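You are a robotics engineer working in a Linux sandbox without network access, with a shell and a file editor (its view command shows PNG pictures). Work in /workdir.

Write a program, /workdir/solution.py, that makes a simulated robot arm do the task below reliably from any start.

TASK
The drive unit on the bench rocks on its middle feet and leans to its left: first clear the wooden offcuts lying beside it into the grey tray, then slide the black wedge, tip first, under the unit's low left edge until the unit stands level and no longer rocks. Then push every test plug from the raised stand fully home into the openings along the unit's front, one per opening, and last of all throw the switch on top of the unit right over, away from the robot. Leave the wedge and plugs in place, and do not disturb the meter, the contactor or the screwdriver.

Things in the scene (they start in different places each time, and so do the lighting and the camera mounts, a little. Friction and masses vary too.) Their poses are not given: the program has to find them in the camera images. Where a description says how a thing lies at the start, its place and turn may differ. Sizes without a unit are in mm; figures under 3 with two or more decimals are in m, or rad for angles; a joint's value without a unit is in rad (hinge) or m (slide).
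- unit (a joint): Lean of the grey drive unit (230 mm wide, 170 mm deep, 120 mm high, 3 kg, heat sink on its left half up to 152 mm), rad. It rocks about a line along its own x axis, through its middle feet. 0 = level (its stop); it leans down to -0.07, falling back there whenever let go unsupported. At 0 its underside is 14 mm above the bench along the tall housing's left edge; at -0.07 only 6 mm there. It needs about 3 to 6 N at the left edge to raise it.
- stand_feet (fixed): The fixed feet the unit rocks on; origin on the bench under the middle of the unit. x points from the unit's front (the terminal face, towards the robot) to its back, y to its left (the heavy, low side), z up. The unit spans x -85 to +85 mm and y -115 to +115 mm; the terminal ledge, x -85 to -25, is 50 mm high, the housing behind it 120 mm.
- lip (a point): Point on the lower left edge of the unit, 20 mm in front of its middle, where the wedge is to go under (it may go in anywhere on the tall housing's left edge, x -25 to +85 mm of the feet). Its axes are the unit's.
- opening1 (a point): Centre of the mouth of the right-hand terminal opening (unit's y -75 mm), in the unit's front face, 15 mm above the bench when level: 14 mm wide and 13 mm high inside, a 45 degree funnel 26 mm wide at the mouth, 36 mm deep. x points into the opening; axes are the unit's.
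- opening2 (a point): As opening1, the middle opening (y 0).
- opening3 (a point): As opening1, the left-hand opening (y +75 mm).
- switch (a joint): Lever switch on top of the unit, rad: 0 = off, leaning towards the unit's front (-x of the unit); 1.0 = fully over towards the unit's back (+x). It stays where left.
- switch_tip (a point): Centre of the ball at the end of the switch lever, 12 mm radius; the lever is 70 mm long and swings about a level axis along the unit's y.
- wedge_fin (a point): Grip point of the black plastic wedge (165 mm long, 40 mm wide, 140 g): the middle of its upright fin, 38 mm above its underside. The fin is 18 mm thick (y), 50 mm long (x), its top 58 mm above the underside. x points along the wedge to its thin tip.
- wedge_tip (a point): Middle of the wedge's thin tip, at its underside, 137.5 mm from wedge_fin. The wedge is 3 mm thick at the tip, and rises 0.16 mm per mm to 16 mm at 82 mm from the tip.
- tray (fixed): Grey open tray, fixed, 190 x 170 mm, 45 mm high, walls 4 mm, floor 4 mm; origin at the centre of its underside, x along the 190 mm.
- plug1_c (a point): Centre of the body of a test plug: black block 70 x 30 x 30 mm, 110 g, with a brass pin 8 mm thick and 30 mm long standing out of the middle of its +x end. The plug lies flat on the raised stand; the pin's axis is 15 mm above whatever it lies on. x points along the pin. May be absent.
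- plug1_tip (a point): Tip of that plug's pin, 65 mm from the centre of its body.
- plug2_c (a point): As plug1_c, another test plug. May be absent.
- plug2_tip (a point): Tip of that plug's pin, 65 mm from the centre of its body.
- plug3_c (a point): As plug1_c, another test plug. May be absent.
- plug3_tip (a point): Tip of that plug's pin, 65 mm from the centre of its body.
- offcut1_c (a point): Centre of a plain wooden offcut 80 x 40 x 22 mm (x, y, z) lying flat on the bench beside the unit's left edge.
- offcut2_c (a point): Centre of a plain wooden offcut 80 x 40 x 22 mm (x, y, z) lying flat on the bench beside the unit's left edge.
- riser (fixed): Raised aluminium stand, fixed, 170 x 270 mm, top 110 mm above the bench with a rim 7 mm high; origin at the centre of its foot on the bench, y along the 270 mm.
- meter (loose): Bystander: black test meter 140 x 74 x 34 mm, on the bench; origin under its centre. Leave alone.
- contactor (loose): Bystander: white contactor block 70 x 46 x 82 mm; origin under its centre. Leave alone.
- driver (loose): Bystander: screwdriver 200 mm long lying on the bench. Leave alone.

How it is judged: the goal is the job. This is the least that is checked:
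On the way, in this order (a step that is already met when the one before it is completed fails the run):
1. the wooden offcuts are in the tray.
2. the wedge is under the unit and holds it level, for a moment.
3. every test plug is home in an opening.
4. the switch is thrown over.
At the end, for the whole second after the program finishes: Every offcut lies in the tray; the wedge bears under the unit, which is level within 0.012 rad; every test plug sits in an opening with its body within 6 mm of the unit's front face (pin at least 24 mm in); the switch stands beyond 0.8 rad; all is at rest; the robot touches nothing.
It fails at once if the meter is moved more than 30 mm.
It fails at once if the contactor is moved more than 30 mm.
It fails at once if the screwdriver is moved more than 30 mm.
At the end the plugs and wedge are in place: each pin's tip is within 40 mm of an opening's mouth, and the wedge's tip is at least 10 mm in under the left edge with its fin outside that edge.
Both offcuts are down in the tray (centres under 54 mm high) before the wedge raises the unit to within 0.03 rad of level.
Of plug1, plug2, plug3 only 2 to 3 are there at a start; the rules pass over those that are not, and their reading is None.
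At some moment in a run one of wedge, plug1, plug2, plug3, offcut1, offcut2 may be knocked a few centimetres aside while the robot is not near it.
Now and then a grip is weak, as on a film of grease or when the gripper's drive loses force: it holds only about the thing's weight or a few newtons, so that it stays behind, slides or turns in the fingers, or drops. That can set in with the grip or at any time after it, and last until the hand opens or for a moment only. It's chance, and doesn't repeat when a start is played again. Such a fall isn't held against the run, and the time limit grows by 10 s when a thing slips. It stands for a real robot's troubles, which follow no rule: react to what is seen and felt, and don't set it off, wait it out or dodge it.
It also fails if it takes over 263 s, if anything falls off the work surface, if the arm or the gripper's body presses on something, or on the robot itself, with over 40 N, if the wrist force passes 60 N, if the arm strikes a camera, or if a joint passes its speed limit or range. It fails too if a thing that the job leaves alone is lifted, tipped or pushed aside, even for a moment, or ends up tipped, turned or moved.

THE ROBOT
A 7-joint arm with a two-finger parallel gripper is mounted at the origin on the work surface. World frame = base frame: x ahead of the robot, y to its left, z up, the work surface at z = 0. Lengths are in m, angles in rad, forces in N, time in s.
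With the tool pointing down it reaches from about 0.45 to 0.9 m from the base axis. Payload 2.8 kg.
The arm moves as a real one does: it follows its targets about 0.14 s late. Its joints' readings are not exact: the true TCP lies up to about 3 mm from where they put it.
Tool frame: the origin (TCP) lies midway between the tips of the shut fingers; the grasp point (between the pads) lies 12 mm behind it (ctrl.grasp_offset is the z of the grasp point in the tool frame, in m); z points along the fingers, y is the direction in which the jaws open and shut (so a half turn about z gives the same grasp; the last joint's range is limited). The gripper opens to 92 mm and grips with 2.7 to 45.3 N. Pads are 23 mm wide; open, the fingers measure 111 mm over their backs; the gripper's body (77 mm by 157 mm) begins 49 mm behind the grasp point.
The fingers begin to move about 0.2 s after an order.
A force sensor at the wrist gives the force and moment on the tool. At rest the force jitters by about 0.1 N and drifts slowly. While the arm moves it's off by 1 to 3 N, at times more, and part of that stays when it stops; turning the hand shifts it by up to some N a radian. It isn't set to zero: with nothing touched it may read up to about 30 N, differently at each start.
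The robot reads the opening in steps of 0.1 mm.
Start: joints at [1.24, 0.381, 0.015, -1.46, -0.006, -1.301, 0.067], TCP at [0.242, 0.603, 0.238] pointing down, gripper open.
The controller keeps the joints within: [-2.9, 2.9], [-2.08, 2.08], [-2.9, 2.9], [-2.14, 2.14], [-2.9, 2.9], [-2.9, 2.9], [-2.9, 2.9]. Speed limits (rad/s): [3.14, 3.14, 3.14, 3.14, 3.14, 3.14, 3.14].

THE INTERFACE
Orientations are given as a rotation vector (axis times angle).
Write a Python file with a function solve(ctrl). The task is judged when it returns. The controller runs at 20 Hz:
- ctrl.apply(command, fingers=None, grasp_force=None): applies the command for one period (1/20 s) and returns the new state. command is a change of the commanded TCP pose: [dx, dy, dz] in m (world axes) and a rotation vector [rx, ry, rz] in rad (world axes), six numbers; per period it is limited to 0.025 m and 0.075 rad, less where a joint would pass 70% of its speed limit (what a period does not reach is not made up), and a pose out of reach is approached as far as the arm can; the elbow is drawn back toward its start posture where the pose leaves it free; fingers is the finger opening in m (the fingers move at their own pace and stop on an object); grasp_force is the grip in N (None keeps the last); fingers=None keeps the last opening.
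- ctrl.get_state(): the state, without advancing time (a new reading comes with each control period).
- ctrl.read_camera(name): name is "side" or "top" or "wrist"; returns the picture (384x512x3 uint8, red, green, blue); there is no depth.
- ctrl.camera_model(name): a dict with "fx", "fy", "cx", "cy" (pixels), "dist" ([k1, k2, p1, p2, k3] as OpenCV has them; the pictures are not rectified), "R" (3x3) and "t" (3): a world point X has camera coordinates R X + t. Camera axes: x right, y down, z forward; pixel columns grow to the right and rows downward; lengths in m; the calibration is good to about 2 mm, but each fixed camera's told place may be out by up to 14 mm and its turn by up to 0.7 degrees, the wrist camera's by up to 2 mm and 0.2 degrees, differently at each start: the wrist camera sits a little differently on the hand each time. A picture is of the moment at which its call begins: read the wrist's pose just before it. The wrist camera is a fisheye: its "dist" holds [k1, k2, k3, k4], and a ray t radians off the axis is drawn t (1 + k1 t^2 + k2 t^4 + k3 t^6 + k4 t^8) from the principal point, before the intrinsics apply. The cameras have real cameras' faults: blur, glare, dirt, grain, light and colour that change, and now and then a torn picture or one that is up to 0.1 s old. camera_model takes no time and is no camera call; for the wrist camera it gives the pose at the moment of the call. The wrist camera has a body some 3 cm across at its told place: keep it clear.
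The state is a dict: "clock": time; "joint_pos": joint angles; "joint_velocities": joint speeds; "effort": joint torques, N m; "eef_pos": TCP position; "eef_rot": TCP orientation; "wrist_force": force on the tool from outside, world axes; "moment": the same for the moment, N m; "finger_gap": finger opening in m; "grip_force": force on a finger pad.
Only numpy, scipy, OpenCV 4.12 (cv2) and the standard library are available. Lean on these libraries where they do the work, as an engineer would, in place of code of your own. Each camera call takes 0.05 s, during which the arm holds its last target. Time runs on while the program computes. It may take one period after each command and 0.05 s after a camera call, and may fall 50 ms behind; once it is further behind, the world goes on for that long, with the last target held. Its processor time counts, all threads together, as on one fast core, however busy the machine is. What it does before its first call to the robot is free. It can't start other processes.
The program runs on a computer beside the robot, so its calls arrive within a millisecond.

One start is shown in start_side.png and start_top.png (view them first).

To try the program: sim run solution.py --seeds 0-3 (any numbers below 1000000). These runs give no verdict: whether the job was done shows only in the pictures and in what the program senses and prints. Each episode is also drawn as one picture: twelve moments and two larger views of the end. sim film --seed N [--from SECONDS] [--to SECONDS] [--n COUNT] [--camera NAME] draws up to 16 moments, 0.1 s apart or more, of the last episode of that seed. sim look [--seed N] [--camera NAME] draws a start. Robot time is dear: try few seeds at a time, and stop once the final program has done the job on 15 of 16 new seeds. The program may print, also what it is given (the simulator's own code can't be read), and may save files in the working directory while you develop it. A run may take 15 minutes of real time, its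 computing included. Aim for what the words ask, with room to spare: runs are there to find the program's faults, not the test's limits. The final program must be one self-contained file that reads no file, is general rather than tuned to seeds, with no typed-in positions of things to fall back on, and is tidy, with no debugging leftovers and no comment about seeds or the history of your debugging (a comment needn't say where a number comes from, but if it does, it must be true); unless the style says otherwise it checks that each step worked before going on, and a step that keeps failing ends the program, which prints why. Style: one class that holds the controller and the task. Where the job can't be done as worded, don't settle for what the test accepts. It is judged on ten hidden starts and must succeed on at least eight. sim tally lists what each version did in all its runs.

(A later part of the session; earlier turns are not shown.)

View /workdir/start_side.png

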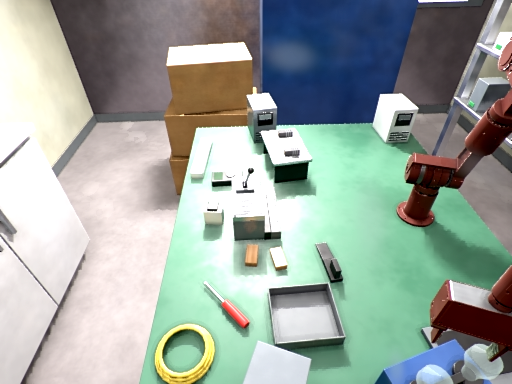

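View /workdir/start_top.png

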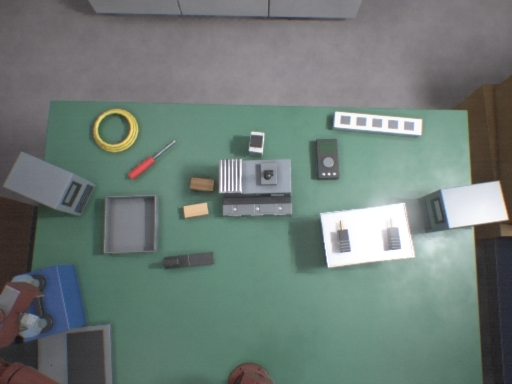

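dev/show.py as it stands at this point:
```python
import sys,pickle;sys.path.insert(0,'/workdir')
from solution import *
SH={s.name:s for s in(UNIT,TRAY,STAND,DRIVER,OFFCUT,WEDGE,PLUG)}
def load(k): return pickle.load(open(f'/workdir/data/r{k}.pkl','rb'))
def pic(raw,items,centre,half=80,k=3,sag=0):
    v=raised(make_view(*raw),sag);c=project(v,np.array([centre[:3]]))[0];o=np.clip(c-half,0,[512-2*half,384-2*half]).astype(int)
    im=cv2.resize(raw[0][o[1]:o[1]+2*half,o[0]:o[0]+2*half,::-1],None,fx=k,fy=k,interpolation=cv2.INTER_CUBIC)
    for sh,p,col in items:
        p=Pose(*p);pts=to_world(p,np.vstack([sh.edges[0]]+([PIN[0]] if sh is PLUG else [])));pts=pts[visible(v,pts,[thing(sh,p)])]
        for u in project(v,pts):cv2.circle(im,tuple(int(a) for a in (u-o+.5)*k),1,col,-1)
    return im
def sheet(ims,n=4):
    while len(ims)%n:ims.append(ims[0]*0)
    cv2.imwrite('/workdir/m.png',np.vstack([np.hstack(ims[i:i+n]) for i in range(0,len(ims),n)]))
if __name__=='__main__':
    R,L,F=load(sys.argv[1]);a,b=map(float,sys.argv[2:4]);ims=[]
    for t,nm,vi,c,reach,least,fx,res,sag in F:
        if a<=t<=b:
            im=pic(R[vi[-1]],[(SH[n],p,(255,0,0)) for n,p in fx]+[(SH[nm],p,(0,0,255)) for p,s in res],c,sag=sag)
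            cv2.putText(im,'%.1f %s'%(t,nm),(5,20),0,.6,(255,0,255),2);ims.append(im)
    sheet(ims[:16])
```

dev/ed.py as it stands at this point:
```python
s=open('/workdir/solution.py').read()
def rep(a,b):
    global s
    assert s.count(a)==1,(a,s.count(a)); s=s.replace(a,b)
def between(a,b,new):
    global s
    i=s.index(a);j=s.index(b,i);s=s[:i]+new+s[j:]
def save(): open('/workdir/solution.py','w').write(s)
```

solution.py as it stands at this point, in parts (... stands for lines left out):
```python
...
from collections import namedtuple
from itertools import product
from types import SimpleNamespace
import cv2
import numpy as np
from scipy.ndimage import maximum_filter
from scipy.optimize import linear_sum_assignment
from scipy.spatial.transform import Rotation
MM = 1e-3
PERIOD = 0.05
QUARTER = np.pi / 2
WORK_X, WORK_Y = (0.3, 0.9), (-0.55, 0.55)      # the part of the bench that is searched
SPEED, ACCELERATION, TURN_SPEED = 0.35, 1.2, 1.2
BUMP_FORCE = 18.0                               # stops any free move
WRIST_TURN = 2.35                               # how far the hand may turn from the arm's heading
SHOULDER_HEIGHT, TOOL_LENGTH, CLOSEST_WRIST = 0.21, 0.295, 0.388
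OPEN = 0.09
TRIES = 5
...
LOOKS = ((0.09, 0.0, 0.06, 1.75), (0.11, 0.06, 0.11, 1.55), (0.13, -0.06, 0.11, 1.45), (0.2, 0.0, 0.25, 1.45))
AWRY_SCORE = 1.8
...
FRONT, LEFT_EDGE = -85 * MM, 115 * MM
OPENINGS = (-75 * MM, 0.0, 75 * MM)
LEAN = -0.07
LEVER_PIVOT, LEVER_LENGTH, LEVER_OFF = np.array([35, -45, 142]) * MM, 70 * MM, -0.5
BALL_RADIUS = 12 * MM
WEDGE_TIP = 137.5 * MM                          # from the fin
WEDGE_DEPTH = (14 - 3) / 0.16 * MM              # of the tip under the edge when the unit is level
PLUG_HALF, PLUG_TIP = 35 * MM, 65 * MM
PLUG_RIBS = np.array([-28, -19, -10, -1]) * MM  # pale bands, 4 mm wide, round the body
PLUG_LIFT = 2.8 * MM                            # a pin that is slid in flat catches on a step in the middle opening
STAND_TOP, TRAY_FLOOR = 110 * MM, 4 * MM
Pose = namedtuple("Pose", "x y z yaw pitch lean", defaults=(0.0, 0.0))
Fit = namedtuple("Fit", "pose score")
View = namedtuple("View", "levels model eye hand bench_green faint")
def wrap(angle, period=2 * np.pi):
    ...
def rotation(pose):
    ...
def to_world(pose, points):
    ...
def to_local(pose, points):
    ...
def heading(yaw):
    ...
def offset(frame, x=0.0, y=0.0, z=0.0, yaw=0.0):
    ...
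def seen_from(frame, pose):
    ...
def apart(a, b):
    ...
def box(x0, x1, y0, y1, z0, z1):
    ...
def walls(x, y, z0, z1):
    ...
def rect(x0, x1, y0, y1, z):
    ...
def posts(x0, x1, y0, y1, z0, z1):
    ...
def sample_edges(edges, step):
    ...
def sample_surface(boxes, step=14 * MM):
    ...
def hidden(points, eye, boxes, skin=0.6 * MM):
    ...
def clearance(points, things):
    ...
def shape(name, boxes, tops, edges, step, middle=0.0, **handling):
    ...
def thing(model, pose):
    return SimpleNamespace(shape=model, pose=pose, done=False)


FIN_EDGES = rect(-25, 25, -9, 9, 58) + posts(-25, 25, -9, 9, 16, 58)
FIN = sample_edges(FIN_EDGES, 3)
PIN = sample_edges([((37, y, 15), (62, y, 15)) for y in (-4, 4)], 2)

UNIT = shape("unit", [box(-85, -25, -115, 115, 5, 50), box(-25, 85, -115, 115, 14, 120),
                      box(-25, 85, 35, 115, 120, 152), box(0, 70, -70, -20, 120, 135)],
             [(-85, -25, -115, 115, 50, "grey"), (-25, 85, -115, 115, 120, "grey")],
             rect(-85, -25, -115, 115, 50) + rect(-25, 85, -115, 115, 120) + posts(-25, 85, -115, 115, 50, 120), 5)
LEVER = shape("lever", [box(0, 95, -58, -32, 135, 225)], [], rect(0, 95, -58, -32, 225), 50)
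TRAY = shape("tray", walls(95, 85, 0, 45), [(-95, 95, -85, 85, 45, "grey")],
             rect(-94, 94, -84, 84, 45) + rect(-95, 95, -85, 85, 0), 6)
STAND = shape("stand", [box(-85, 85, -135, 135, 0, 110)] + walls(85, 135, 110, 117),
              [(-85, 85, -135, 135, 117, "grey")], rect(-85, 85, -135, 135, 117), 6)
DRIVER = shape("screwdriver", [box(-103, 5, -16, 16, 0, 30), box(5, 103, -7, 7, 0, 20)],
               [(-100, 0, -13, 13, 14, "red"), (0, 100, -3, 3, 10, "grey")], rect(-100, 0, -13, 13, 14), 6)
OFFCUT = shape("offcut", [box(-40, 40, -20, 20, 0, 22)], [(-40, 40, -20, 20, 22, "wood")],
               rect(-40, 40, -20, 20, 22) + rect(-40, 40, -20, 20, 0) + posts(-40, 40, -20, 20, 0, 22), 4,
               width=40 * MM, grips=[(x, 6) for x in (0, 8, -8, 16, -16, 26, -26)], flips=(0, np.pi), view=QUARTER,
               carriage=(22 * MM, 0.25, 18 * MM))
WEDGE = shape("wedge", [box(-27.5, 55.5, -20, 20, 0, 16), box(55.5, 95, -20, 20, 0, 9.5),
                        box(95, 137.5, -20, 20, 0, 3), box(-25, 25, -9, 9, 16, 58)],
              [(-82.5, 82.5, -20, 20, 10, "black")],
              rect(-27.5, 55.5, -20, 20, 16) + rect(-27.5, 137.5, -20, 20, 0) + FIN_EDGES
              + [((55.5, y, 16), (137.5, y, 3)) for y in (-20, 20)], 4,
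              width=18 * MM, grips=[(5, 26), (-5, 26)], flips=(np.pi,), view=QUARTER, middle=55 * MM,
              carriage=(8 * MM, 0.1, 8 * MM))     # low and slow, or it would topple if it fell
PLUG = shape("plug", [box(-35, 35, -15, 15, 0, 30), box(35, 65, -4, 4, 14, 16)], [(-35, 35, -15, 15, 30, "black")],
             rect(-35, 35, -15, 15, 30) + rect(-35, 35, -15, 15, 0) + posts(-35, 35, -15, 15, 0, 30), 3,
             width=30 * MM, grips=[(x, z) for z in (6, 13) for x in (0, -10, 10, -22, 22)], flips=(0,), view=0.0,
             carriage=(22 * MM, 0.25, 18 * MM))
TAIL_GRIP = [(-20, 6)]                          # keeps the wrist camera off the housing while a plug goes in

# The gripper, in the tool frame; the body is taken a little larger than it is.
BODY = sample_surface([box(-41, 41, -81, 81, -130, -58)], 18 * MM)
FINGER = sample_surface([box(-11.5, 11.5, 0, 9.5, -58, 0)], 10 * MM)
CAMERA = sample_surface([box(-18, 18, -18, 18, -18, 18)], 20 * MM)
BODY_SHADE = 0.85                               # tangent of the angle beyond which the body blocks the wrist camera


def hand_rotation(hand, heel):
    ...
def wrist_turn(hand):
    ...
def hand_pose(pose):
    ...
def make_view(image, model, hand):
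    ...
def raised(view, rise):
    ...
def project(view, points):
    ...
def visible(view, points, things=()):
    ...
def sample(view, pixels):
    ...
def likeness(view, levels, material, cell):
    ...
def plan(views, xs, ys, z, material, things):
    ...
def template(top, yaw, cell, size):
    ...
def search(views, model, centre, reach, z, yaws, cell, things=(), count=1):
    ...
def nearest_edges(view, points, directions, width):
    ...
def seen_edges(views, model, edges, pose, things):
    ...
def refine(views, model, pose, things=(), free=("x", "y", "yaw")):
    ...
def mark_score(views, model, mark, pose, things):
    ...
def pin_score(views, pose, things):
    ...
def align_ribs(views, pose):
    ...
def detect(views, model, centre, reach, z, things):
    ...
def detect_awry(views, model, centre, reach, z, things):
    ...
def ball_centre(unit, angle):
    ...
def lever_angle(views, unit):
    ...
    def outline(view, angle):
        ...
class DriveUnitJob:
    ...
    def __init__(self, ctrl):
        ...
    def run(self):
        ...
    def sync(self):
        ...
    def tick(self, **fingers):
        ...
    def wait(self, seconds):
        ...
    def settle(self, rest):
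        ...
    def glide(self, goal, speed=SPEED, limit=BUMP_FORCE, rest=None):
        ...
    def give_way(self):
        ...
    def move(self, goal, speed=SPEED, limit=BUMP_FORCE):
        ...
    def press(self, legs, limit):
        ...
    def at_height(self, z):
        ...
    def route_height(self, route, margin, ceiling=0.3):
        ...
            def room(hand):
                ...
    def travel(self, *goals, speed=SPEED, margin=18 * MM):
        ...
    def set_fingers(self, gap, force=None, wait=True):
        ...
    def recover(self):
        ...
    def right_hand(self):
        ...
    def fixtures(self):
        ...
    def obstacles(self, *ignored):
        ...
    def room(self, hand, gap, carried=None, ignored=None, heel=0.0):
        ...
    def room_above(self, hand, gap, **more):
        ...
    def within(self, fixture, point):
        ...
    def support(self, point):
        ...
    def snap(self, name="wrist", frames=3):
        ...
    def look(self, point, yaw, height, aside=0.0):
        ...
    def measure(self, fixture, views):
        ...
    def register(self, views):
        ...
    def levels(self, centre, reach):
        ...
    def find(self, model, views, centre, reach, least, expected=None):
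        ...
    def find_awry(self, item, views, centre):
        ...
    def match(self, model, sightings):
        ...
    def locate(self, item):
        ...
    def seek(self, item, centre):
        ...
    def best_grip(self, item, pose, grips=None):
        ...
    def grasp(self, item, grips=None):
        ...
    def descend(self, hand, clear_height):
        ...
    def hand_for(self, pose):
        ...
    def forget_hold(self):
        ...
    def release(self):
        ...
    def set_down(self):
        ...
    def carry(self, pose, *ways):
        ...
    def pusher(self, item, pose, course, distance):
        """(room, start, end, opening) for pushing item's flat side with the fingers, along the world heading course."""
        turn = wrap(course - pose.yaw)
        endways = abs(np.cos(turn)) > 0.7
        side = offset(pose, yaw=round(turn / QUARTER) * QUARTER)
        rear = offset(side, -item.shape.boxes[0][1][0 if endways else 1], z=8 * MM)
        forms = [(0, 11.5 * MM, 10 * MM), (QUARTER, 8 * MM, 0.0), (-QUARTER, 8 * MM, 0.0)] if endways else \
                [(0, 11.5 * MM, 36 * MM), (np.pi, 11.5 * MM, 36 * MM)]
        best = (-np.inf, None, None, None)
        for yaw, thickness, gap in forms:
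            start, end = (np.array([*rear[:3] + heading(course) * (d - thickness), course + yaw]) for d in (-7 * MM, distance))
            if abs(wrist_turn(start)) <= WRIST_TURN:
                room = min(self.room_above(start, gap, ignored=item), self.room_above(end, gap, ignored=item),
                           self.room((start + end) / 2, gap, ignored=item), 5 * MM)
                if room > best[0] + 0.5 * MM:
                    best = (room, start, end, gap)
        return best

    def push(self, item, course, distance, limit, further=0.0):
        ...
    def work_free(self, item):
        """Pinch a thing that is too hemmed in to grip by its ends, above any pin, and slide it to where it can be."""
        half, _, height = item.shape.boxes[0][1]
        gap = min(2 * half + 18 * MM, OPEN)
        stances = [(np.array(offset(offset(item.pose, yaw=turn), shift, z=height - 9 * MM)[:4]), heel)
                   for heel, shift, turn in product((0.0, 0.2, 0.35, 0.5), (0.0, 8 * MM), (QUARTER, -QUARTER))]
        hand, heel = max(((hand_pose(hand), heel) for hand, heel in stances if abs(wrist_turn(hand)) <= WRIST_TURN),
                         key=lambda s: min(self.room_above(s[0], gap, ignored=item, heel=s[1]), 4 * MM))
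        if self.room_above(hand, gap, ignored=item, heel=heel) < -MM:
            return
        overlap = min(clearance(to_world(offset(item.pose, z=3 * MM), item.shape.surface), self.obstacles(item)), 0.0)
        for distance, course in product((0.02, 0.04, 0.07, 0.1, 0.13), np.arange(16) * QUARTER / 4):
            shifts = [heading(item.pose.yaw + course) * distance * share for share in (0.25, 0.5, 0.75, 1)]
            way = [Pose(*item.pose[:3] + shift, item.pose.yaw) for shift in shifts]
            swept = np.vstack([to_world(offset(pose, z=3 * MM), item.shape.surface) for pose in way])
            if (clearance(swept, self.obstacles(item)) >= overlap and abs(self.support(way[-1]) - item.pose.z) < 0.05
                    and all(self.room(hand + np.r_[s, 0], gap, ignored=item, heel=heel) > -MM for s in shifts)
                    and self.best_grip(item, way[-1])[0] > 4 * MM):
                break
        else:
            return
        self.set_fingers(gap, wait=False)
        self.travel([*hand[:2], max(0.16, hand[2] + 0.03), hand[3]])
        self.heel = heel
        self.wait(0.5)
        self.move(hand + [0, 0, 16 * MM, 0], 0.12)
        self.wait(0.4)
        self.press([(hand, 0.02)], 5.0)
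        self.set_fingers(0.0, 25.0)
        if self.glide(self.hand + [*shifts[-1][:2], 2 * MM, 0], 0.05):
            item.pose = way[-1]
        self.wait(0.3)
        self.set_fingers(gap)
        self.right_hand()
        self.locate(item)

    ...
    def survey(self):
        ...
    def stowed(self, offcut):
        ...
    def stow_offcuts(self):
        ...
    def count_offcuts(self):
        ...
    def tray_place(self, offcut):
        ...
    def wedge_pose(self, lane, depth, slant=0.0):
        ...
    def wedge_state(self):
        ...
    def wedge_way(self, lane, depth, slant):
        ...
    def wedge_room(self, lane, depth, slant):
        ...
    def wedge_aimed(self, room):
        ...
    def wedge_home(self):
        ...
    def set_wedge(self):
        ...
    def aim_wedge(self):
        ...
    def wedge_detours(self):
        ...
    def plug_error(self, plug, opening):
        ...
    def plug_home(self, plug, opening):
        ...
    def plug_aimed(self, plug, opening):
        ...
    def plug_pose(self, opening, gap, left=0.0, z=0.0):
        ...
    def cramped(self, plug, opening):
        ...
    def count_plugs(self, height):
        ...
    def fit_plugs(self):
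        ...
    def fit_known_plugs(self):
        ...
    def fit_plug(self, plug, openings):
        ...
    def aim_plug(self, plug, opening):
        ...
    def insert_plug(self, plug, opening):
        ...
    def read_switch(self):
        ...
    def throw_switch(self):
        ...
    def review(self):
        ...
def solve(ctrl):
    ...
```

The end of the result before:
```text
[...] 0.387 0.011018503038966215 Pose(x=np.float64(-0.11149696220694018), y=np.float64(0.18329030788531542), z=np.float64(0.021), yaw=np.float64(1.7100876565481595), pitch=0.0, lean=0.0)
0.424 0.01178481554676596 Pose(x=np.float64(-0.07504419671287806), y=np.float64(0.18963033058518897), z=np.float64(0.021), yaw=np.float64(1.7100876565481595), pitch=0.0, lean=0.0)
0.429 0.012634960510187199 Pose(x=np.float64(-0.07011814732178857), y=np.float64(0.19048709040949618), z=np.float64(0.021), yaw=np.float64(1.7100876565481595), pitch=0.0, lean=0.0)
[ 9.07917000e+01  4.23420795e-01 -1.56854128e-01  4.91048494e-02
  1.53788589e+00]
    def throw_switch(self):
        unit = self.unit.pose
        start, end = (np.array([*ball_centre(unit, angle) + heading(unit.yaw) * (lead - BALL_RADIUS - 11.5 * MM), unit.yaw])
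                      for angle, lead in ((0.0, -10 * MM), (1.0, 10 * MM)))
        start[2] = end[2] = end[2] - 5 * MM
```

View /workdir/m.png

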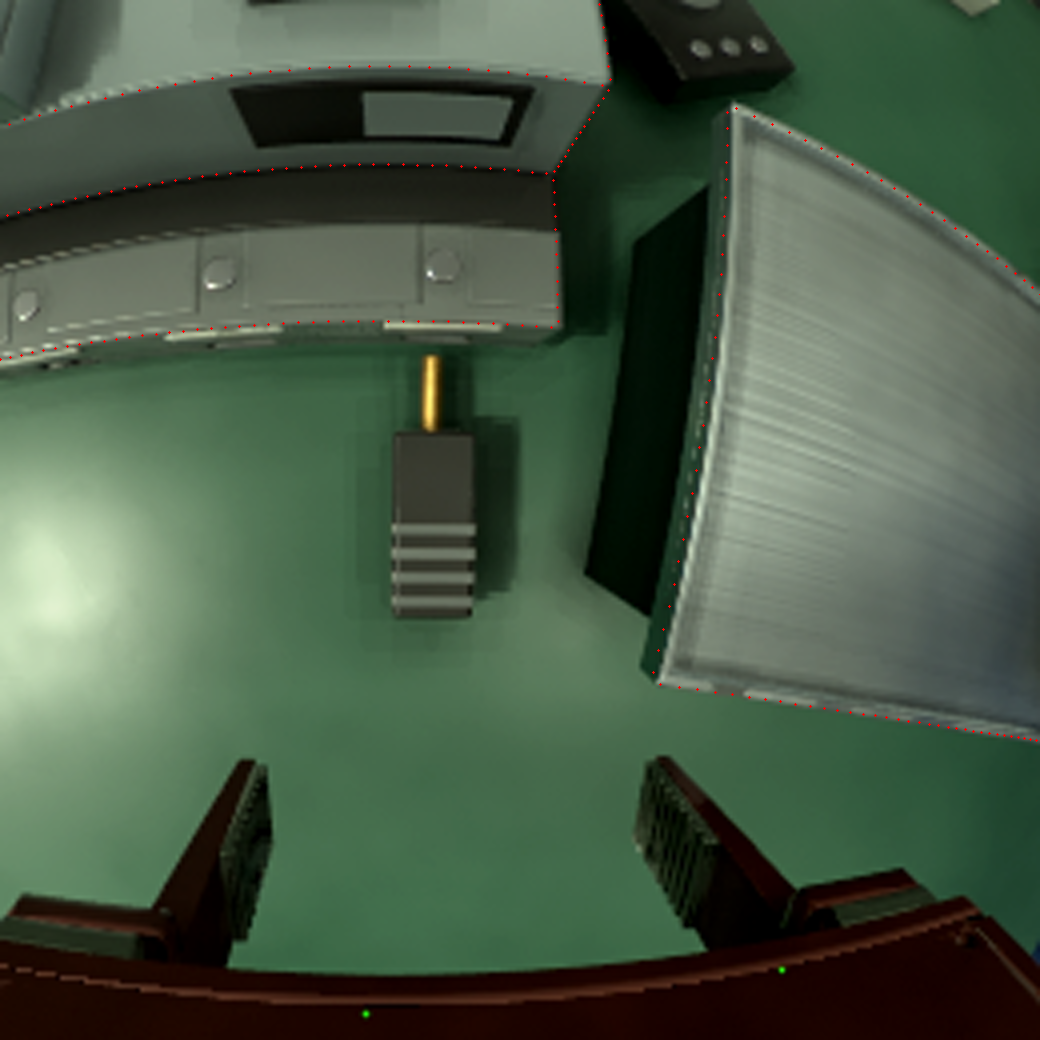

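```bash
cd /workdir; cat solution.py > devrun.py; cat >> devrun.py <<'E'

import pickle
def solve(ctrl):
    j=DriveUnitJob(ctrl); R=[]
    j.move(j.at_height(.35))
    for yaw in (0,1.57,-1.3):
        j.move([.6,.5,.5,yaw]); j.wait(.6)
        R.append((ctrl.read_camera('side'),ctrl.camera_model('side'),j.state))
    pickle.dump(R,open('data/hand.pkl','wb'))
E
sim run devrun.py --seeds 1 | head -2
python3 - <<'E'
import sys;sys.path.insert(0,'/workdir/dev')
from show import *
ims=[]
for im,m,s in pickle.load(open('/workdir/data/hand.pkl','rb')):
    v=View(im,m,None,None,0,0);T=lambda p:Rotation.from_rotvec(s['eef_rot']).apply(np.array(p)*MM)+s['eef_pos']
    o=(project(v,T([[0,0,-100]]))[0]-[100,100]).astype(int).clip(0);z=cv2.resize(im[o[1]:o[1]+200,o[0]:o[0]+200,::-1],None,fx=3.3,fy=3.3,interpolation=cv2.INTER_CUBIC)
    for u in project(v,T(sample_edges(rect(-38.5,38.5,-78.5,78.5,-61)+rect(-38.5,38.5,-78.5,78.5,-130)+[((0,-46,0),(0,46,0))],4)[0]/MM)):cv2.circle(z,tuple(int(a) for a in (u-o+.5)*3.3),1,(255,255,0),-1)
    ims.append(z)
sheet(ims,3)
E
```

View /workdir/m.png

```text
seed 1: ran (9.45 s)
  peaks (forces smoothed over 0.04 s; joint_speed as a share of its limit): {'wrist_N': 1.66, 'joint_speed': 0.64}
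```

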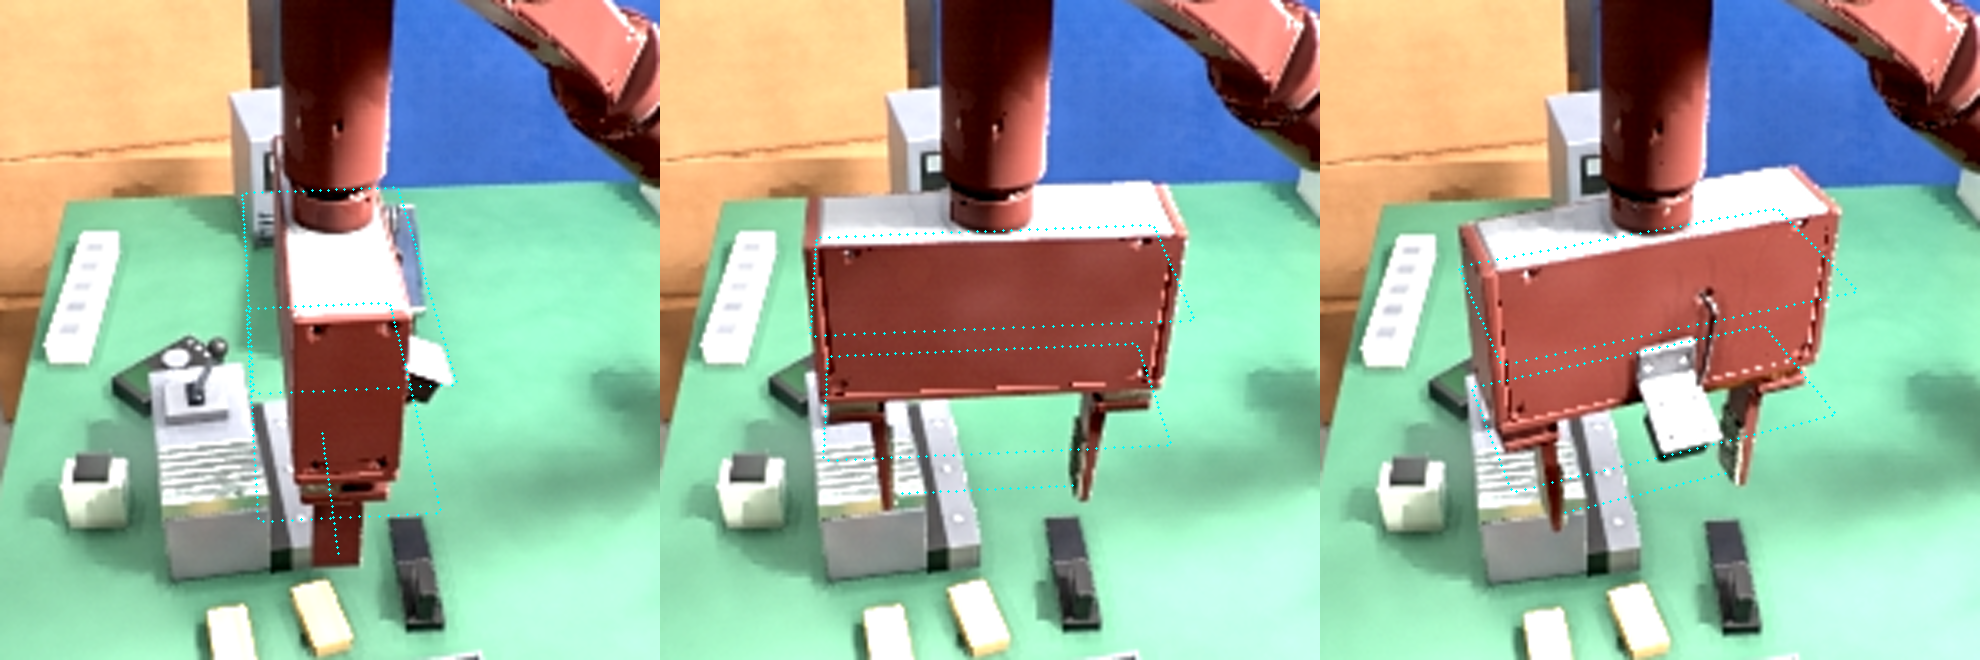

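```bash
cd /workdir/dev; python3 - <<'E'
from ed import *
rep('''# The gripper, in the tool frame; the body is taken a little larger than it is.
BODY = sample_surface([box(-41, 41, -81, 81, -130, -58)], 18 * MM)''','''# The gripper in the tool frame, a little larger than it is; a bracket stands out on the side away from the camera.
BODY = sample_surface([box(-28, 28, -81, 81, -150, -58), box(-44, -28, -50, 50, -110, -58),
                       box(-59, -44, -24, 24, -100, -58)], 18 * MM)''')
rep("grips=[(5, 26), (-5, 26)]","grips=[(-4, 26), (6, 26)]")
rep("product((0.0, 0.2, 0.35, 0.5), (0.0, 8 * MM), (QUARTER, -QUARTER))","product((0.0, -0.2, 0.2, -0.4, 0.4), (0.0, -8 * MM, 8 * MM), (QUARTER, -QUARTER))")
rep("[0 if endways else 1], z=8 * MM)","[0 if endways else 1], z=10 * MM)")
save()
E
cat ../solution.py | sed -n '/^class /,$p'; awk 'length>125' ../solution.py | wc -l
```

```text
class DriveUnitJob:
    """Holds the controller and what is known of the scene.  A step raises RuntimeError when it has not worked."""

    def __init__(self, ctrl):
        self.ctrl = ctrl
        self.state = ctrl.get_state()
        self.sync()
        x_axis = self.turn.as_matrix()[:, 0]
        self.hand = np.array([*self.position, np.arctan2(x_axis[1], x_axis[0])])
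        self.gap, self.heel = OPEN, 0.0
        model = ctrl.camera_model("wrist")
        self.camera = CAMERA + self.turn.inv().apply(-np.asarray(model["R"]).T @ model["t"] - self.position)
        self.unit = self.tray = self.stand = self.driver = self.wedge = None
        self.offcuts, self.plugs = [], []
        self.sag = 0.0                          # how much lower the wrist camera is told to be than it is
        self.held = self.hold = None            # the thing in the fingers, and its pose from the hand

    def run(self):
        for step in (self.survey, self.stow_offcuts, self.set_wedge, self.fit_plugs, self.throw_switch, self.review):
            for _ in range(TRIES):
                try:
                    step()
                    break
                except RuntimeError as trouble:
                    print(f"{self.state['clock']:.0f} s, {step.__name__}: {trouble}")
                    self.recover()
            else:
                print(f"Stopped: {step.__name__} failed {TRIES} times.")
                return
        print(f"Job done after {self.state['clock']:.0f} s.")

    # ---- moving

    def sync(self):
        """Take the measured tool pose as the commanded one."""
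        self.position, self.turn = np.array(self.state["eef_pos"]), Rotation.from_rotvec(self.state["eef_rot"])

    def tick(self, **fingers):
        """Command one period towards self.hand."""
        shift = self.hand[:3] - self.position
        twist = (hand_rotation(self.hand, self.heel) * self.turn.inv()).as_rotvec()
        share = 1 / max(1, np.linalg.norm(shift) / 0.024, np.linalg.norm(twist) / 0.07)
        self.state = self.ctrl.apply(share * np.r_[shift, twist], **fingers)
        self.position, self.turn = self.position + share * shift, Rotation.from_rotvec(share * twist) * self.turn
        if self.held and self.state["finger_gap"] < 0.4 * self.held.shape.width:
            name = self.held.shape.name
            self.forget_hold()
            raise RuntimeError(f"the {name} slipped out of the fingers")

    def wait(self, seconds):
        for _ in range(round(seconds / PERIOD)):
            self.tick()

    def settle(self, rest):
        """Come to rest in free space, making up any motion that the joints' limits cut short."""
        goal = hand_rotation(self.hand, self.heel)
        for _ in range(3):
            for n in range(18):
                self.tick()
                if np.linalg.norm(self.state["wrist_force"] - rest) > 0.6 * BUMP_FORCE:
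                    self.give_way()
                    raise RuntimeError("the hand met something in its way")
                twist = (Rotation.from_rotvec(self.state["eef_rot"]) * goal.inv()).magnitude()
                there = np.linalg.norm(self.state["eef_pos"] - self.hand[:3]) < 2 * MM and twist < 0.012
                if there and n >= 4 and (n >= 8 or np.abs(self.state["joint_velocities"][3:]).max() < 0.02):
                    return
            self.sync()
        raise RuntimeError("the arm cannot reach its goal")

    def glide(self, goal, speed=SPEED, limit=BUMP_FORCE, rest=None):
        """Move in a straight line.  Stops and returns False if the force departs from rest by more than limit."""
        start, goal = self.hand, hand_pose(goal)
        rest = self.state["wrist_force"] if rest is None else rest
        length = max(np.linalg.norm((goal - start)[:3]), abs(goal[3] - start[3]) * speed / TURN_SPEED, 1e-6)
        done = pace = 0.0
        while done < length:
            folded = self.state["joint_pos"][3] < -2.08
            pace = min(pace + ACCELERATION * PERIOD, speed, 0.12 if folded else speed,
                       np.sqrt(1.5 * ACCELERATION * (length - done)))
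            done = min(done + pace * PERIOD, length)
            self.hand = start + (goal - start) * done / length
            self.tick()
            if np.linalg.norm(self.state["wrist_force"] - rest) > limit:
                self.give_way()
                return False
        return True

    def give_way(self):
        """Take back the part of the command that the arm has not followed."""
        lead = self.hand[:3] - self.state["eef_pos"]
        self.hand = np.array([*self.state["eef_pos"] - lead * 0.5 * MM / max(np.linalg.norm(lead), MM), self.hand[3]])
        self.wait(0.2)

    def move(self, goal, speed=SPEED, limit=BUMP_FORCE):
        if not self.glide(goal, speed, limit):
            raise RuntimeError("the hand met something in its way")

    def press(self, legs, limit):
        """From rest, follow (goal, speed) legs until the force passes limit.  Returns whether it did."""
        rest = self.state["wrist_force"]
        for goal, speed in legs:
            forward = (goal - self.hand) * [1, 1, 1, 0]
            if not self.glide(goal, speed, limit, rest):
                return True
        forward /= max(np.linalg.norm(forward), 1e-9)
        # The arm yields under load, so the command goes on past the goal until the hand itself is there.
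        for n in range(60):
            if n >= 4:
                if (goal[:3] - self.state["eef_pos"]) @ forward[:3] < 2 * MM:
                    break
                self.hand = self.hand + forward * speed * PERIOD
            self.tick()
            if np.linalg.norm(self.state["wrist_force"] - rest) > limit:
                self.give_way()
                return True
        if np.linalg.norm(self.state["wrist_force"] - rest) > 4.0:
            self.give_way()
        return False

    def at_height(self, z):
        return np.array([self.hand[0], self.hand[1], z, self.hand[3]])

    def route_height(self, route, margin, ceiling=0.3):
        """The lowest height, up to ceiling, at which the hand and its load clear everything along a route."""
        path = np.vstack([np.linspace(a, b, int(max(apart(a, b) / 0.02, abs(a[3] - b[3]) / 0.15)) + 2)
                          for a, b in zip(route, route[1:])])
        lowest = max(route[0][2], route[-1][2])
        for z in np.arange(lowest, ceiling, 0.015):
            def room(hand):
                return self.room([hand[0], hand[1], z, hand[3]], self.gap, self.held)
            needed = np.clip(min(room(path[0]), room(path[-1])) - 2 * MM, 3 * MM, margin)
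            if all(room(hand) >= needed for hand in path):
                return z
        return max(lowest, ceiling)

    def travel(self, *goals, speed=SPEED, margin=18 * MM):
        """Go by way of the goals, as low as is safe, and come to rest at the last."""
        route = [self.hand] + [hand_pose(goal) for goal in goals]
        z = self.route_height(route, margin)
        for x, y, _, yaw in route:
            self.move([x, y, z, yaw], speed)
        rest = self.state["wrist_force"]
        self.move(route[-1], speed)
        self.settle(rest)

    def set_fingers(self, gap, force=None, wait=True):
        self.gap = gap
        self.tick(fingers=gap, grasp_force=force)
        gaps = [self.state["finger_gap"]]
        while wait and abs(gaps[-1] - gap) > 1.5 * MM and len(gaps) < 50:
            if len(gaps) > 8 and abs(gaps[-1] - gaps[-4]) < 0.3 * MM:
                break
            self.tick()
            gaps.append(self.state["finger_gap"])

    def recover(self):
        """Put down what is held and get the hand up and free."""
        try:
            if self.held:
                self.set_down()
            self.glide(self.at_height(max(self.hand[2], self.support(self.hand) + 0.08)), 0.1, 2 * BUMP_FORCE)
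            if self.heel:
                self.right_hand()
        except RuntimeError as trouble:
            print(f"While recovering: {trouble}")

    def right_hand(self):
        """Rise clear of everything and take the heel off the hand."""
        self.glide(self.at_height(0.16), limit=2 * BUMP_FORCE)
        self.heel = 0.0
        self.wait(0.4)

    # ---- the scene

    def fixtures(self):
        return [t for t in (self.unit, self.stand, self.tray, self.driver) if t]

    def obstacles(self, *ignored):
        things = self.fixtures() + self.offcuts + self.plugs + [self.wedge]
        if self.unit:
            things.append(thing(LEVER, self.unit.pose))
        return [t for t in things if t and not any(t is other for other in ignored)]

    def room(self, hand, gap, carried=None, ignored=None, heel=0.0):
        """Clearance of the hand, and of what it carries, from everything else."""
        finger = FINGER + [0, gap / 2, 0]
        points = hand_rotation(hand, heel).apply(np.vstack([BODY, self.camera, finger, finger * [1, -1, 1]])) + hand[:3]
        if carried:
            points = np.vstack([points, to_world(offset(hand, *self.hold[:4]), carried.shape.surface)])
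        return clearance(points, self.obstacles(carried, ignored))

    def room_above(self, hand, gap, **more):
        """The same for the last stretch of coming down to a hand pose."""
        return min(self.room(np.add(hand[:4], [0, 0, rise, 0]), gap, **more) for rise in (0, 0.03, 0.06))

    def within(self, fixture, point):
        return bool(fixture) and (np.abs(seen_from(fixture.pose, point)[:2]) < np.abs(fixture.shape.boxes).max((0, 1))[:2]).all()

    def support(self, point):
        """Height of what a thing at this place would lie on."""
        return STAND_TOP if self.within(self.stand, point) else TRAY_FLOOR if self.within(self.tray, point) else 0.0

    # ---- looking

    def snap(self, name="wrist", frames=3):
        """The median of a few pictures, which is rid of torn ones."""
        model = self.ctrl.camera_model(name)
        image = np.median([self.ctrl.read_camera(name) for _ in range(frames)], 0)
        hand = (self.state["eef_pos"], Rotation.from_rotvec(self.state["eef_rot"]).as_matrix(), self.state["finger_gap"])
        return raised(make_view(image, model, hand), self.sag) if name == "wrist" else make_view(image, model, None)

    def look(self, point, yaw, height, aside=0.0):
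        """A wrist picture of a point, with the fingers this high above it and out of the way."""
        hand = hand_pose(offset([*point[:3], yaw], -0.045 - 0.1 * height, aside, height))
        while self.room(hand, OPEN) < 15 * MM:
            hand[2] += 0.015
        self.travel(hand)
        return self.snap()

    def measure(self, fixture, views):
        """Improve a fixed thing's pose from wrist pictures."""
        others = [self.unit] * (fixture is not self.unit)
        yaws = fixture.pose.yaw + np.linspace(-0.2, 0.2, 9)
        guess, = search(views, fixture.shape, fixture.pose[:2], 0.05, 0.0, yaws, 3 * MM, others)
        fit = refine(views, fixture.shape, guess.pose._replace(lean=fixture.pose.lean), others)
        if guess.score + fit.score < 1.1:
            raise RuntimeError(f"the wrist camera does not find the {fixture.shape.name}")
        fixture.pose = fit.pose

    def register(self, views):
        """Refit the unit, and with it the camera's height.  Returns the corrected views."""
        pose, score = refine(views, UNIT, self.unit.pose, free=("x", "y", "z", "yaw"))
        if score < 0.5 or apart(pose, self.unit.pose) > 8 * MM or abs(self.sag - pose.z) > 10 * MM:
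            return views
        self.unit.pose, self.sag = pose._replace(z=0.0), self.sag - pose.z
        return [raised(view, -pose.z) for view in views]

    def levels(self, centre, reach):
        """Heights of the surfaces that a thing within reach of centre may lie on."""
        low = TRAY_FLOOR if self.within(self.tray, centre) else 0.0
        return {STAND_TOP if self.within(self.stand, offset(centre, x, y)) else low
                for x, y in product(np.linspace(-reach, reach, 5), repeat=2)}

    def find(self, model, views, centre, reach, least, expected=None):
        """Distinct sightings, best first, of loose things of one kind that lie flat.  One at the expected place
        passes with a lower score."""
        fits = [fit for z in self.levels(centre, reach) for fit in detect(views, model, centre, reach, z, self.fixtures())
                if fit.score + 0.3 * (expected is not None and apart(fit.pose, expected) < 12 * MM) > least
                and abs(self.support(fit.pose) - z) < 0.01]
        kept, others = [], self.fixtures() + [self.wedge] * (self.wedge is not None and model is not WEDGE)
        for fit in sorted(fits, key=lambda fit: -fit.score):
            core = to_world(fit.pose, np.array([[x, 0, 11] for x in (-22, 0, 22)]) * MM)
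            astray = model is WEDGE and self.within(self.tray, offset(fit.pose, model.middle))
            if not astray and clearance(core, [thing(model, k.pose) for k in kept] + others) > 3 * MM:
                kept.append(fit)
        return kept

    def find_awry(self, item, views, centre):
        """The best sighting of an offcut or a plug in any attitude."""
        return max((fit for z in self.levels(centre, 0.13)
                    for fit in detect_awry(views, item.shape, centre, 0.13, z, self.obstacles(item))),
                   key=lambda fit: fit.score)

    def match(self, model, sightings):
        """Pair sightings with the nearest known things of their kind."""
        kind = [t for t in self.obstacles() if t.shape is model]
        distances = np.array([[np.sqrt(apart(t.pose, s.pose)) for s in sightings[:len(kind)]] for t in kind])
        return [(kind[i], sightings[j]) for i, j in zip(*linear_sum_assignment(distances))]

    def locate(self, item):
        """Find a loose thing at or around its last known place; if it has strayed, look again from above it."""
        self.move(self.at_height(max(self.hand[2], self.support(self.hand) + 0.07)))
        self.set_fingers(OPEN, wait=False)
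        before = item.pose
        lead = self.seek(item, before)
        if lead is None and (apart(before, item.pose) < 0.05 or item.pose.pitch):
            return
        if self.seek(item, lead or item.pose) and lead:
            raise RuntimeError(f"the {item.shape.name} is not to be seen")

    def seek(self, item, centre):
        """Look for item from more sides and ever wider.  Returns None once it is found, else the likeliest place."""
        middle = offset(centre, 0.04, z=0.03) if item is self.wedge else centre
        views = []
        for height, aside, reach, least in LOOKS:
            views.append(self.look(middle, self.unit.pose.yaw + item.shape.view, height, aside))
            if item.shape is PLUG and not self.within(self.stand, centre) and apart(centre, self.unit.pose) < 0.22:
                views = self.register(views)
            pairs = self.match(item.shape, self.find(item.shape, views, centre, reach, least, item.pose))
            for other, sighting in pairs:
< truncated lines 291-433 >
...and[2] + 0.03), hand[3]])
        self.heel = heel
        self.wait(0.5)
        self.move(hand + [0, 0, 16 * MM, 0], 0.12)
        self.wait(0.4)
        self.press([(hand, 0.02)], 5.0)
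        self.set_fingers(0.0, 25.0)
        if self.glide(self.hand + [*shifts[-1][:2], 2 * MM, 0], 0.05):
            item.pose = way[-1]
        self.wait(0.3)
        self.set_fingers(gap)
        self.right_hand()
        self.locate(item)

    # ---- the steps

    def survey(self):
        """Find the fixed things, the offcuts and the wedge."""
        top = [self.snap("top", 5)]
        centre, reach = np.mean([WORK_X, WORK_Y], 1), np.ptp([WORK_X, WORK_Y], axis=1) / 2
        found = []
        for model, turn, cell in ((UNIT, QUARTER, 4), (STAND, QUARTER, 4), (TRAY, QUARTER, 4), (DRIVER, np.pi, 3)):
            guess, = search(top, model, centre, reach, 0.0, np.arange(-turn, turn, 0.105), cell * MM, found)
            found.append(thing(model, refine(top, model, guess.pose._replace(lean=LEAN * (model is UNIT))).pose))
        self.unit, self.stand, self.tray, self.driver = found
        self.offcuts, self.wedge = [], None
        guess = self.unit.pose

        self.move(self.at_height(max(self.hand[2], 0.28)))
        beside = offset(guess, -0.06, LEFT_EDGE + 0.07)
        views = [self.look(self.tray.pose, guess.yaw + QUARTER, 0.22),
                 self.look(beside, guess.yaw + QUARTER, 0.19, -0.05),
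                 self.look(offset(guess, -0.07, 0.05), guess.yaw, 0.2)]
        self.measure(self.unit, views)
        views = self.register(views)
        for fixture in found[1:]:
            fixture.pose = fixture.pose._replace(x=fixture.pose.x + self.unit.pose.x - guess.x,
                                                 y=fixture.pose.y + self.unit.pose.y - guess.y)
        self.measure(self.tray, views[:2])
        self.driver.pose = search(views[:2], DRIVER, self.driver.pose[:2], 0.03, 0.0,
                                  self.driver.pose.yaw + np.linspace(-0.2, 0.2, 9), 2 * MM)[0].pose
        wedges = self.find(WEDGE, views, offset(beside, -0.12), 0.22, 1.2)
        if not wedges:
            raise RuntimeError("the wedge is not to be seen")
        self.wedge = thing(WEDGE, wedges[0].pose)
        offcuts = self.find(OFFCUT, views, beside, 0.15, 1.2)[:2]
        if len(offcuts) < 2:
            raise RuntimeError("fewer than two offcuts are to be seen")
        self.offcuts = sorted((thing(OFFCUT, fit.pose) for fit in offcuts), key=lambda t: t.pose.x)

    def stowed(self, offcut):
        corners = to_world(offcut.pose, OFFCUT.surface)
        return self.within(self.tray, [*corners[corners[:, 2].argmin()], 0]) and corners[:, 2].mean() < 45 * MM

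    def stow_offcuts(self):
        for offcut in self.offcuts:
            if offcut.done:
                continue
            self.locate(offcut)
            if not self.stowed(offcut):
                self.grasp(offcut)
                self.carry(self.tray_place(offcut))
                self.locate(offcut)
            if not self.stowed(offcut):
                raise RuntimeError("the offcut is not lying in the tray")
            offcut.done = True
        self.count_offcuts()

    def count_offcuts(self):
        """Check that both offcuts show in the tray at once, so that one is not taken for the other."""
        views = []
        for aside in (0.0, 0.07, -0.07):
            views.append(self.look(self.tray.pose, self.unit.pose.yaw + QUARTER, 0.14, aside))
            sightings = self.find(OFFCUT, views, self.tray.pose, 0.11, 1.5)
            if len(sightings) >= 2:
                break
        for offcut in self.offcuts:
            offcut.done = False
        for offcut, sighting in self.match(OFFCUT, sightings):
            offcut.pose = sighting.pose
            offcut.done = self.stowed(offcut)
        for offcut in self.offcuts:
            if not offcut.done:
                pose, score = self.find_awry(offcut, views, self.tray.pose)
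                if score > AWRY_SCORE:
                    offcut.pose = pose
                    offcut.done = self.stowed(offcut)
        if not all(offcut.done for offcut in self.offcuts):
            raise RuntimeError("the tray does not hold both offcuts")

    def tray_place(self, offcut):
        """A free place in the tray for the held offcut."""
        frame = offset(self.tray.pose, z=TRAY_FLOOR, yaw=round(wrap(self.hand[3] - self.tray.pose.yaw) / QUARTER) * QUARTER)
        places = [offset(frame, x * MM, y * MM, yaw=self.hold.yaw) for x, y in product((-12, 0, 15), (38, -38, 45, -45, 0))]
        return max(places, key=lambda pose: min(self.room_above(self.hand_for(pose), 55 * MM, carried=offcut), 10 * MM))

    def wedge_pose(self, lane, depth, slant=0.0):
        """The wedge with its tip this deep under the left edge, which it crosses at the unit's x = lane."""
        return offset(offset(self.unit.pose, lane, LEFT_EDGE, yaw=slant - QUARTER), depth - WEDGE_TIP)

    def wedge_state(self):
        """The inverse of wedge_pose for where the wedge is: (lane, depth, slant)."""
        fin = seen_from(self.unit.pose, self.wedge.pose)
        slant = wrap(fin.yaw + QUARTER)
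        to_edge = (fin.y - LEFT_EDGE) / max(np.cos(slant), 0.1)
        return fin.x + to_edge * np.sin(slant), WEDGE_TIP - to_edge, slant

    def wedge_way(self, lane, depth, slant):
        """Wedge poses from a start to just short of home, straightening once its tail is past what lies behind."""
        return [self.wedge_pose(lane, depth, slant), self.wedge_pose(lane, max(depth, 30 * MM), slant),
                self.wedge_pose(lane, max(depth, WEDGE_DEPTH - 10 * MM))]

    def wedge_room(self, lane, depth, slant):
        way = np.array([pose[:4] for pose in self.wedge_way(lane, depth, slant)])
        poses = np.vstack([np.linspace(a, b, 4) for a, b in zip(way, way[1:])])
        return clearance(np.vstack([to_world(Pose(*pose), WEDGE.surface) for pose in poses]), [self.tray, self.driver])

    def wedge_aimed(self, room):
        """Whether the wedge can be slid in from where it lies, keeping this much room if it has yet to enter."""
        lane, depth, slant = self.wedge_state()
        return (-22 * MM < lane < 65 * MM and abs(slant) < 0.8 and depth > -50 * MM
                and (depth > 10 * MM or self.wedge_room(lane, depth, slant) > room))

    def wedge_home(self):
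        _, depth, slant = self.wedge_state()
        return self.wedge_aimed(0.0) and abs(slant) < 0.3 and depth > WEDGE_DEPTH - 6.5 * MM

    def set_wedge(self):
        wedge = self.wedge
        self.locate(wedge)
        if not (wedge.done and self.wedge_home()):
            self.aim_wedge()
            lane, depth, slant = self.wedge_state()
            self.grasp(wedge, WEDGE.grips)
            way = self.wedge_way(lane, depth, slant)[1:] + [self.wedge_pose(lane, WEDGE_DEPTH + 10 * MM)]
            hands = [self.hand_for(offset(pose, z=-0.4 * MM)) for pose in way]      # bearing on the bench
            wedge.done = self.press(zip(hands, (0.05, 0.04, 0.022)), 18.0)
            self.release()
            self.locate(wedge)
            if not (wedge.done and self.wedge_home()):
                raise RuntimeError(f"the wedge is {self.wedge_state()[1] / MM:.0f} mm in and not home and tight")
        self.unit.pose = self.unit.pose._replace(lean=0.0)

    def aim_wedge(self):
        """Lay the wedge before the left edge, on a slant if the screwdriver or the tray is in the straight way."""
        starts = [(lane * MM, -16 * MM - 20 * MM * abs(np.tan(slant)), slant)
                  for slant in (0, 0.2, -0.2, 0.4, -0.4, 0.6, -0.6) for lane in (10, -2, 25, -14, 40, 55)]
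        start = max(starts, key=lambda s: min(self.wedge_room(*s), 20 * MM))
        room = min(self.wedge_room(*start) - 6 * MM, 8 * MM)
        for _ in range(2):
            if not self.wedge_aimed(room):
                self.grasp(self.wedge)
                self.carry(self.wedge_pose(*start), [], *self.wedge_detours())
                self.locate(self.wedge)
        if not self.wedge_aimed(room):
            raise RuntimeError("the wedge does not line up with the unit's edge")

    def wedge_detours(self):
        """Ways that take the wedge's tip round the unit's front left corner."""
        tip = seen_from(self.unit.pose, offset(self.wedge.pose, WEDGE_TIP))
        for slant in (0, 0.3, -0.3, 0.6, -0.6, 0.9):
            outside = LEFT_EDGE + 14 * MM + 20 * MM * abs(np.sin(slant))
            yield [offset(offset(self.unit.pose, x, outside, yaw=slant - QUARTER), -WEDGE_TIP)
                   for x in (min(tip.x, FRONT - 35 * MM), FRONT)]

    def plug_error(self, plug, opening):
        """How far the body is from the unit's face, the pin's tip to the left of an opening, and the plug is turned."""
        pose = seen_from(self.unit.pose, plug.pose)
        return FRONT - pose.x - PLUG_HALF, pose.y + PLUG_TIP * np.sin(pose.yaw) - opening, pose.yaw

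    def plug_home(self, plug, opening):
        gap, aside, yaw = self.plug_error(plug, opening)
        return abs(gap) < 3.6 * MM and abs(aside) < 10 * MM and abs(yaw) < 0.2 and plug.pose.z < 0.02

    def plug_aimed(self, plug, opening):
        gap, aside, yaw = self.plug_error(plug, opening)
        slack = 5 * MM if gap > 26 * MM and self.cramped(plug, opening) else 12 * MM
        return -5 * MM < gap < 75 * MM and abs(aside) < slack and abs(yaw) < 0.2 and plug.pose.z < 0.02

    def plug_pose(self, opening, gap, left=0.0, z=0.0):
        return offset(self.unit.pose, FRONT - PLUG_HALF - gap, opening + left, z)

    def cramped(self, plug, opening):
        """Whether the stand leaves too little room to guide a gripped plug into this opening."""
        return any(self.best_grip(plug, self.plug_pose(opening, gap), TAIL_GRIP)[0] < 3 * MM for gap in (0.0, 38 * MM))

    def count_plugs(self, height):
        """Look the stand over for plugs that are not yet known."""
        views = [self.look(offset(self.stand.pose, -0.02, z=STAND_TOP), self.unit.pose.yaw, height, aside)
                 for aside in (-0.06, 0.06)]
        self.measure(self.stand, views)
        for fit in self.find(PLUG, views, self.stand.pose, 0.125, 1.65):
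            if (len(self.plugs) < len(OPENINGS) and fit.pose.z > 0.05
                    and all(apart(fit.pose, plug.pose) > 0.02 for plug in self.plugs)):
                self.plugs.append(thing(PLUG, fit.pose))

    def fit_plugs(self):
        if not self.plugs:
            self.count_plugs(0.12)
        self.fit_known_plugs()
        if len(self.plugs) < len(OPENINGS):
            self.count_plugs(0.08)
            self.fit_known_plugs()
        if len(self.plugs) < 2:
            raise RuntimeError("fewer than two plugs are to be seen")

    def fit_known_plugs(self):
        while loose := [p for p in self.plugs if not any(self.plug_home(p, y) for y in OPENINGS)]:
            plug = max(loose, key=lambda p: (p.pose.z < 0.05, p.pose.y))
            # From the left, so as not to carry a plug over another; but a cramped opening needs its neighbour empty.
            free = [y for y in OPENINGS[::-1] if not any(self.plug_home(p, y) for p in self.plugs)][:len(loose)]
            self.fit_plug(plug, sorted(free, key=lambda y: not self.cramped(plug, y)))

    def fit_plug(self, plug, openings):
        self.locate(plug)
        opening = next((y for y in openings if self.plug_aimed(plug, y)), openings[0])
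        for _ in range(4):
            if not self.plug_aimed(plug, opening):
                self.aim_plug(plug, opening)
                self.locate(plug)
        if not self.plug_aimed(plug, opening):
            raise RuntimeError("the plug does not line up with its opening")
        if not self.plug_home(plug, opening):
            self.insert_plug(plug, opening)
            self.locate(plug)
        if not self.plug_home(plug, opening):
            self.set_wedge()                    # the openings are out of line if the wedge has shifted
            raise RuntimeError(f"the plug stands {self.plug_error(plug, opening)[0] / MM:.0f} mm off the unit")

    def aim_plug(self, plug, opening):
        """Lay a plug before an opening.  Where the hand has no room for that, lay it beside and push it across."""
        unit = self.unit.pose
        gap, aside, yaw = self.plug_error(plug, opening)
        lying = plug.pose.z < 0.02 and abs(yaw) < 0.3
        if lying and 32 * MM < gap < 75 * MM and 0 < aside < 80 * MM and self.cramped(plug, opening):
            self.push(plug, unit.yaw - QUARTER, seen_from(unit, plug.pose).y - opening - MM, 8.0)
            return
        self.grasp(plug)
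        if lying and gap < 32 * MM:
            self.move(self.hand - np.r_[heading(plug.pose.yaw) * (36 * MM - gap), 0], 0.04)
        places = [self.plug_pose(opening, back * MM, left * MM) for left, back in product(range(0, 70, 6), (38, 55))]
        place = max(places, key=lambda pose: min(
            self.room_above(hand_pose(self.hand_for(pose)), PLUG.width + 12 * MM, carried=plug), 4 * MM))
        self.carry(place, [offset(place, y=seen_from(place, plug.pose).y)])

    def insert_plug(self, plug, opening):
        gap = self.plug_error(plug, opening)[0]
        if self.cramped(plug, opening):
            self.push(plug, self.unit.pose.yaw, gap, 14.0, 8 * MM)
            return
        self.grasp(plug, TAIL_GRIP)
        way = [self.plug_pose(opening, g, z=PLUG_LIFT) for g in (max(gap, 8 * MM), 4 * MM, -7 * MM)]
        self.press(zip(map(self.hand_for, way), (0.025, 0.03, 0.015)), 14.0)
        self.release()
        plug.pose = self.plug_pose(opening, max(self.plug_error(plug, opening)[0], 0.0))

    def read_switch(self):
        above = Pose(*ball_centre(self.unit.pose, 0.5), 0.0)
        return lever_angle([self.look(above, self.unit.pose.yaw, 0.04, aside) for aside in (0.05, -0.03)], self.unit.pose)

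    def throw_switch(self):
        unit = self.unit.pose
        start, end = (np.array([*ball_centre(unit, angle) + heading(unit.yaw) * (lead - BALL_RADIUS - 11.5 * MM), unit.yaw])
                      for angle, lead in ((0.0, -10 * MM), (1.0, 10 * MM)))
        start[2] = end[2] = end[2] - 5 * MM
        self.set_fingers(6 * MM, wait=False)
        self.travel(start - np.r_[heading(unit.yaw) * 10 * MM, 0])
        self.press([(end - np.r_[heading(unit.yaw) * 16 * MM, 0], 0.04), (end, 0.015)], 10.0)
        self.move(self.hand - np.r_[heading(unit.yaw) * 10 * MM, 0], 0.05, 2 * BUMP_FORCE)
        self.move(self.at_height(self.hand[2] + 0.045))
        self.set_fingers(OPEN, wait=False)
        angle = self.read_switch()
        if angle < 0.88:
            raise RuntimeError(f"the switch stands at {angle:.2f} rad")

    def review(self):
        """Look once more at what was left behind, and put right whatever has moved."""
        self.stow_offcuts()
        self.set_wedge()
        for plug in self.plugs:
            self.locate(plug)
        self.fit_known_plugs()


def solve(ctrl):
    DriveUnitJob(ctrl).run()
4
```

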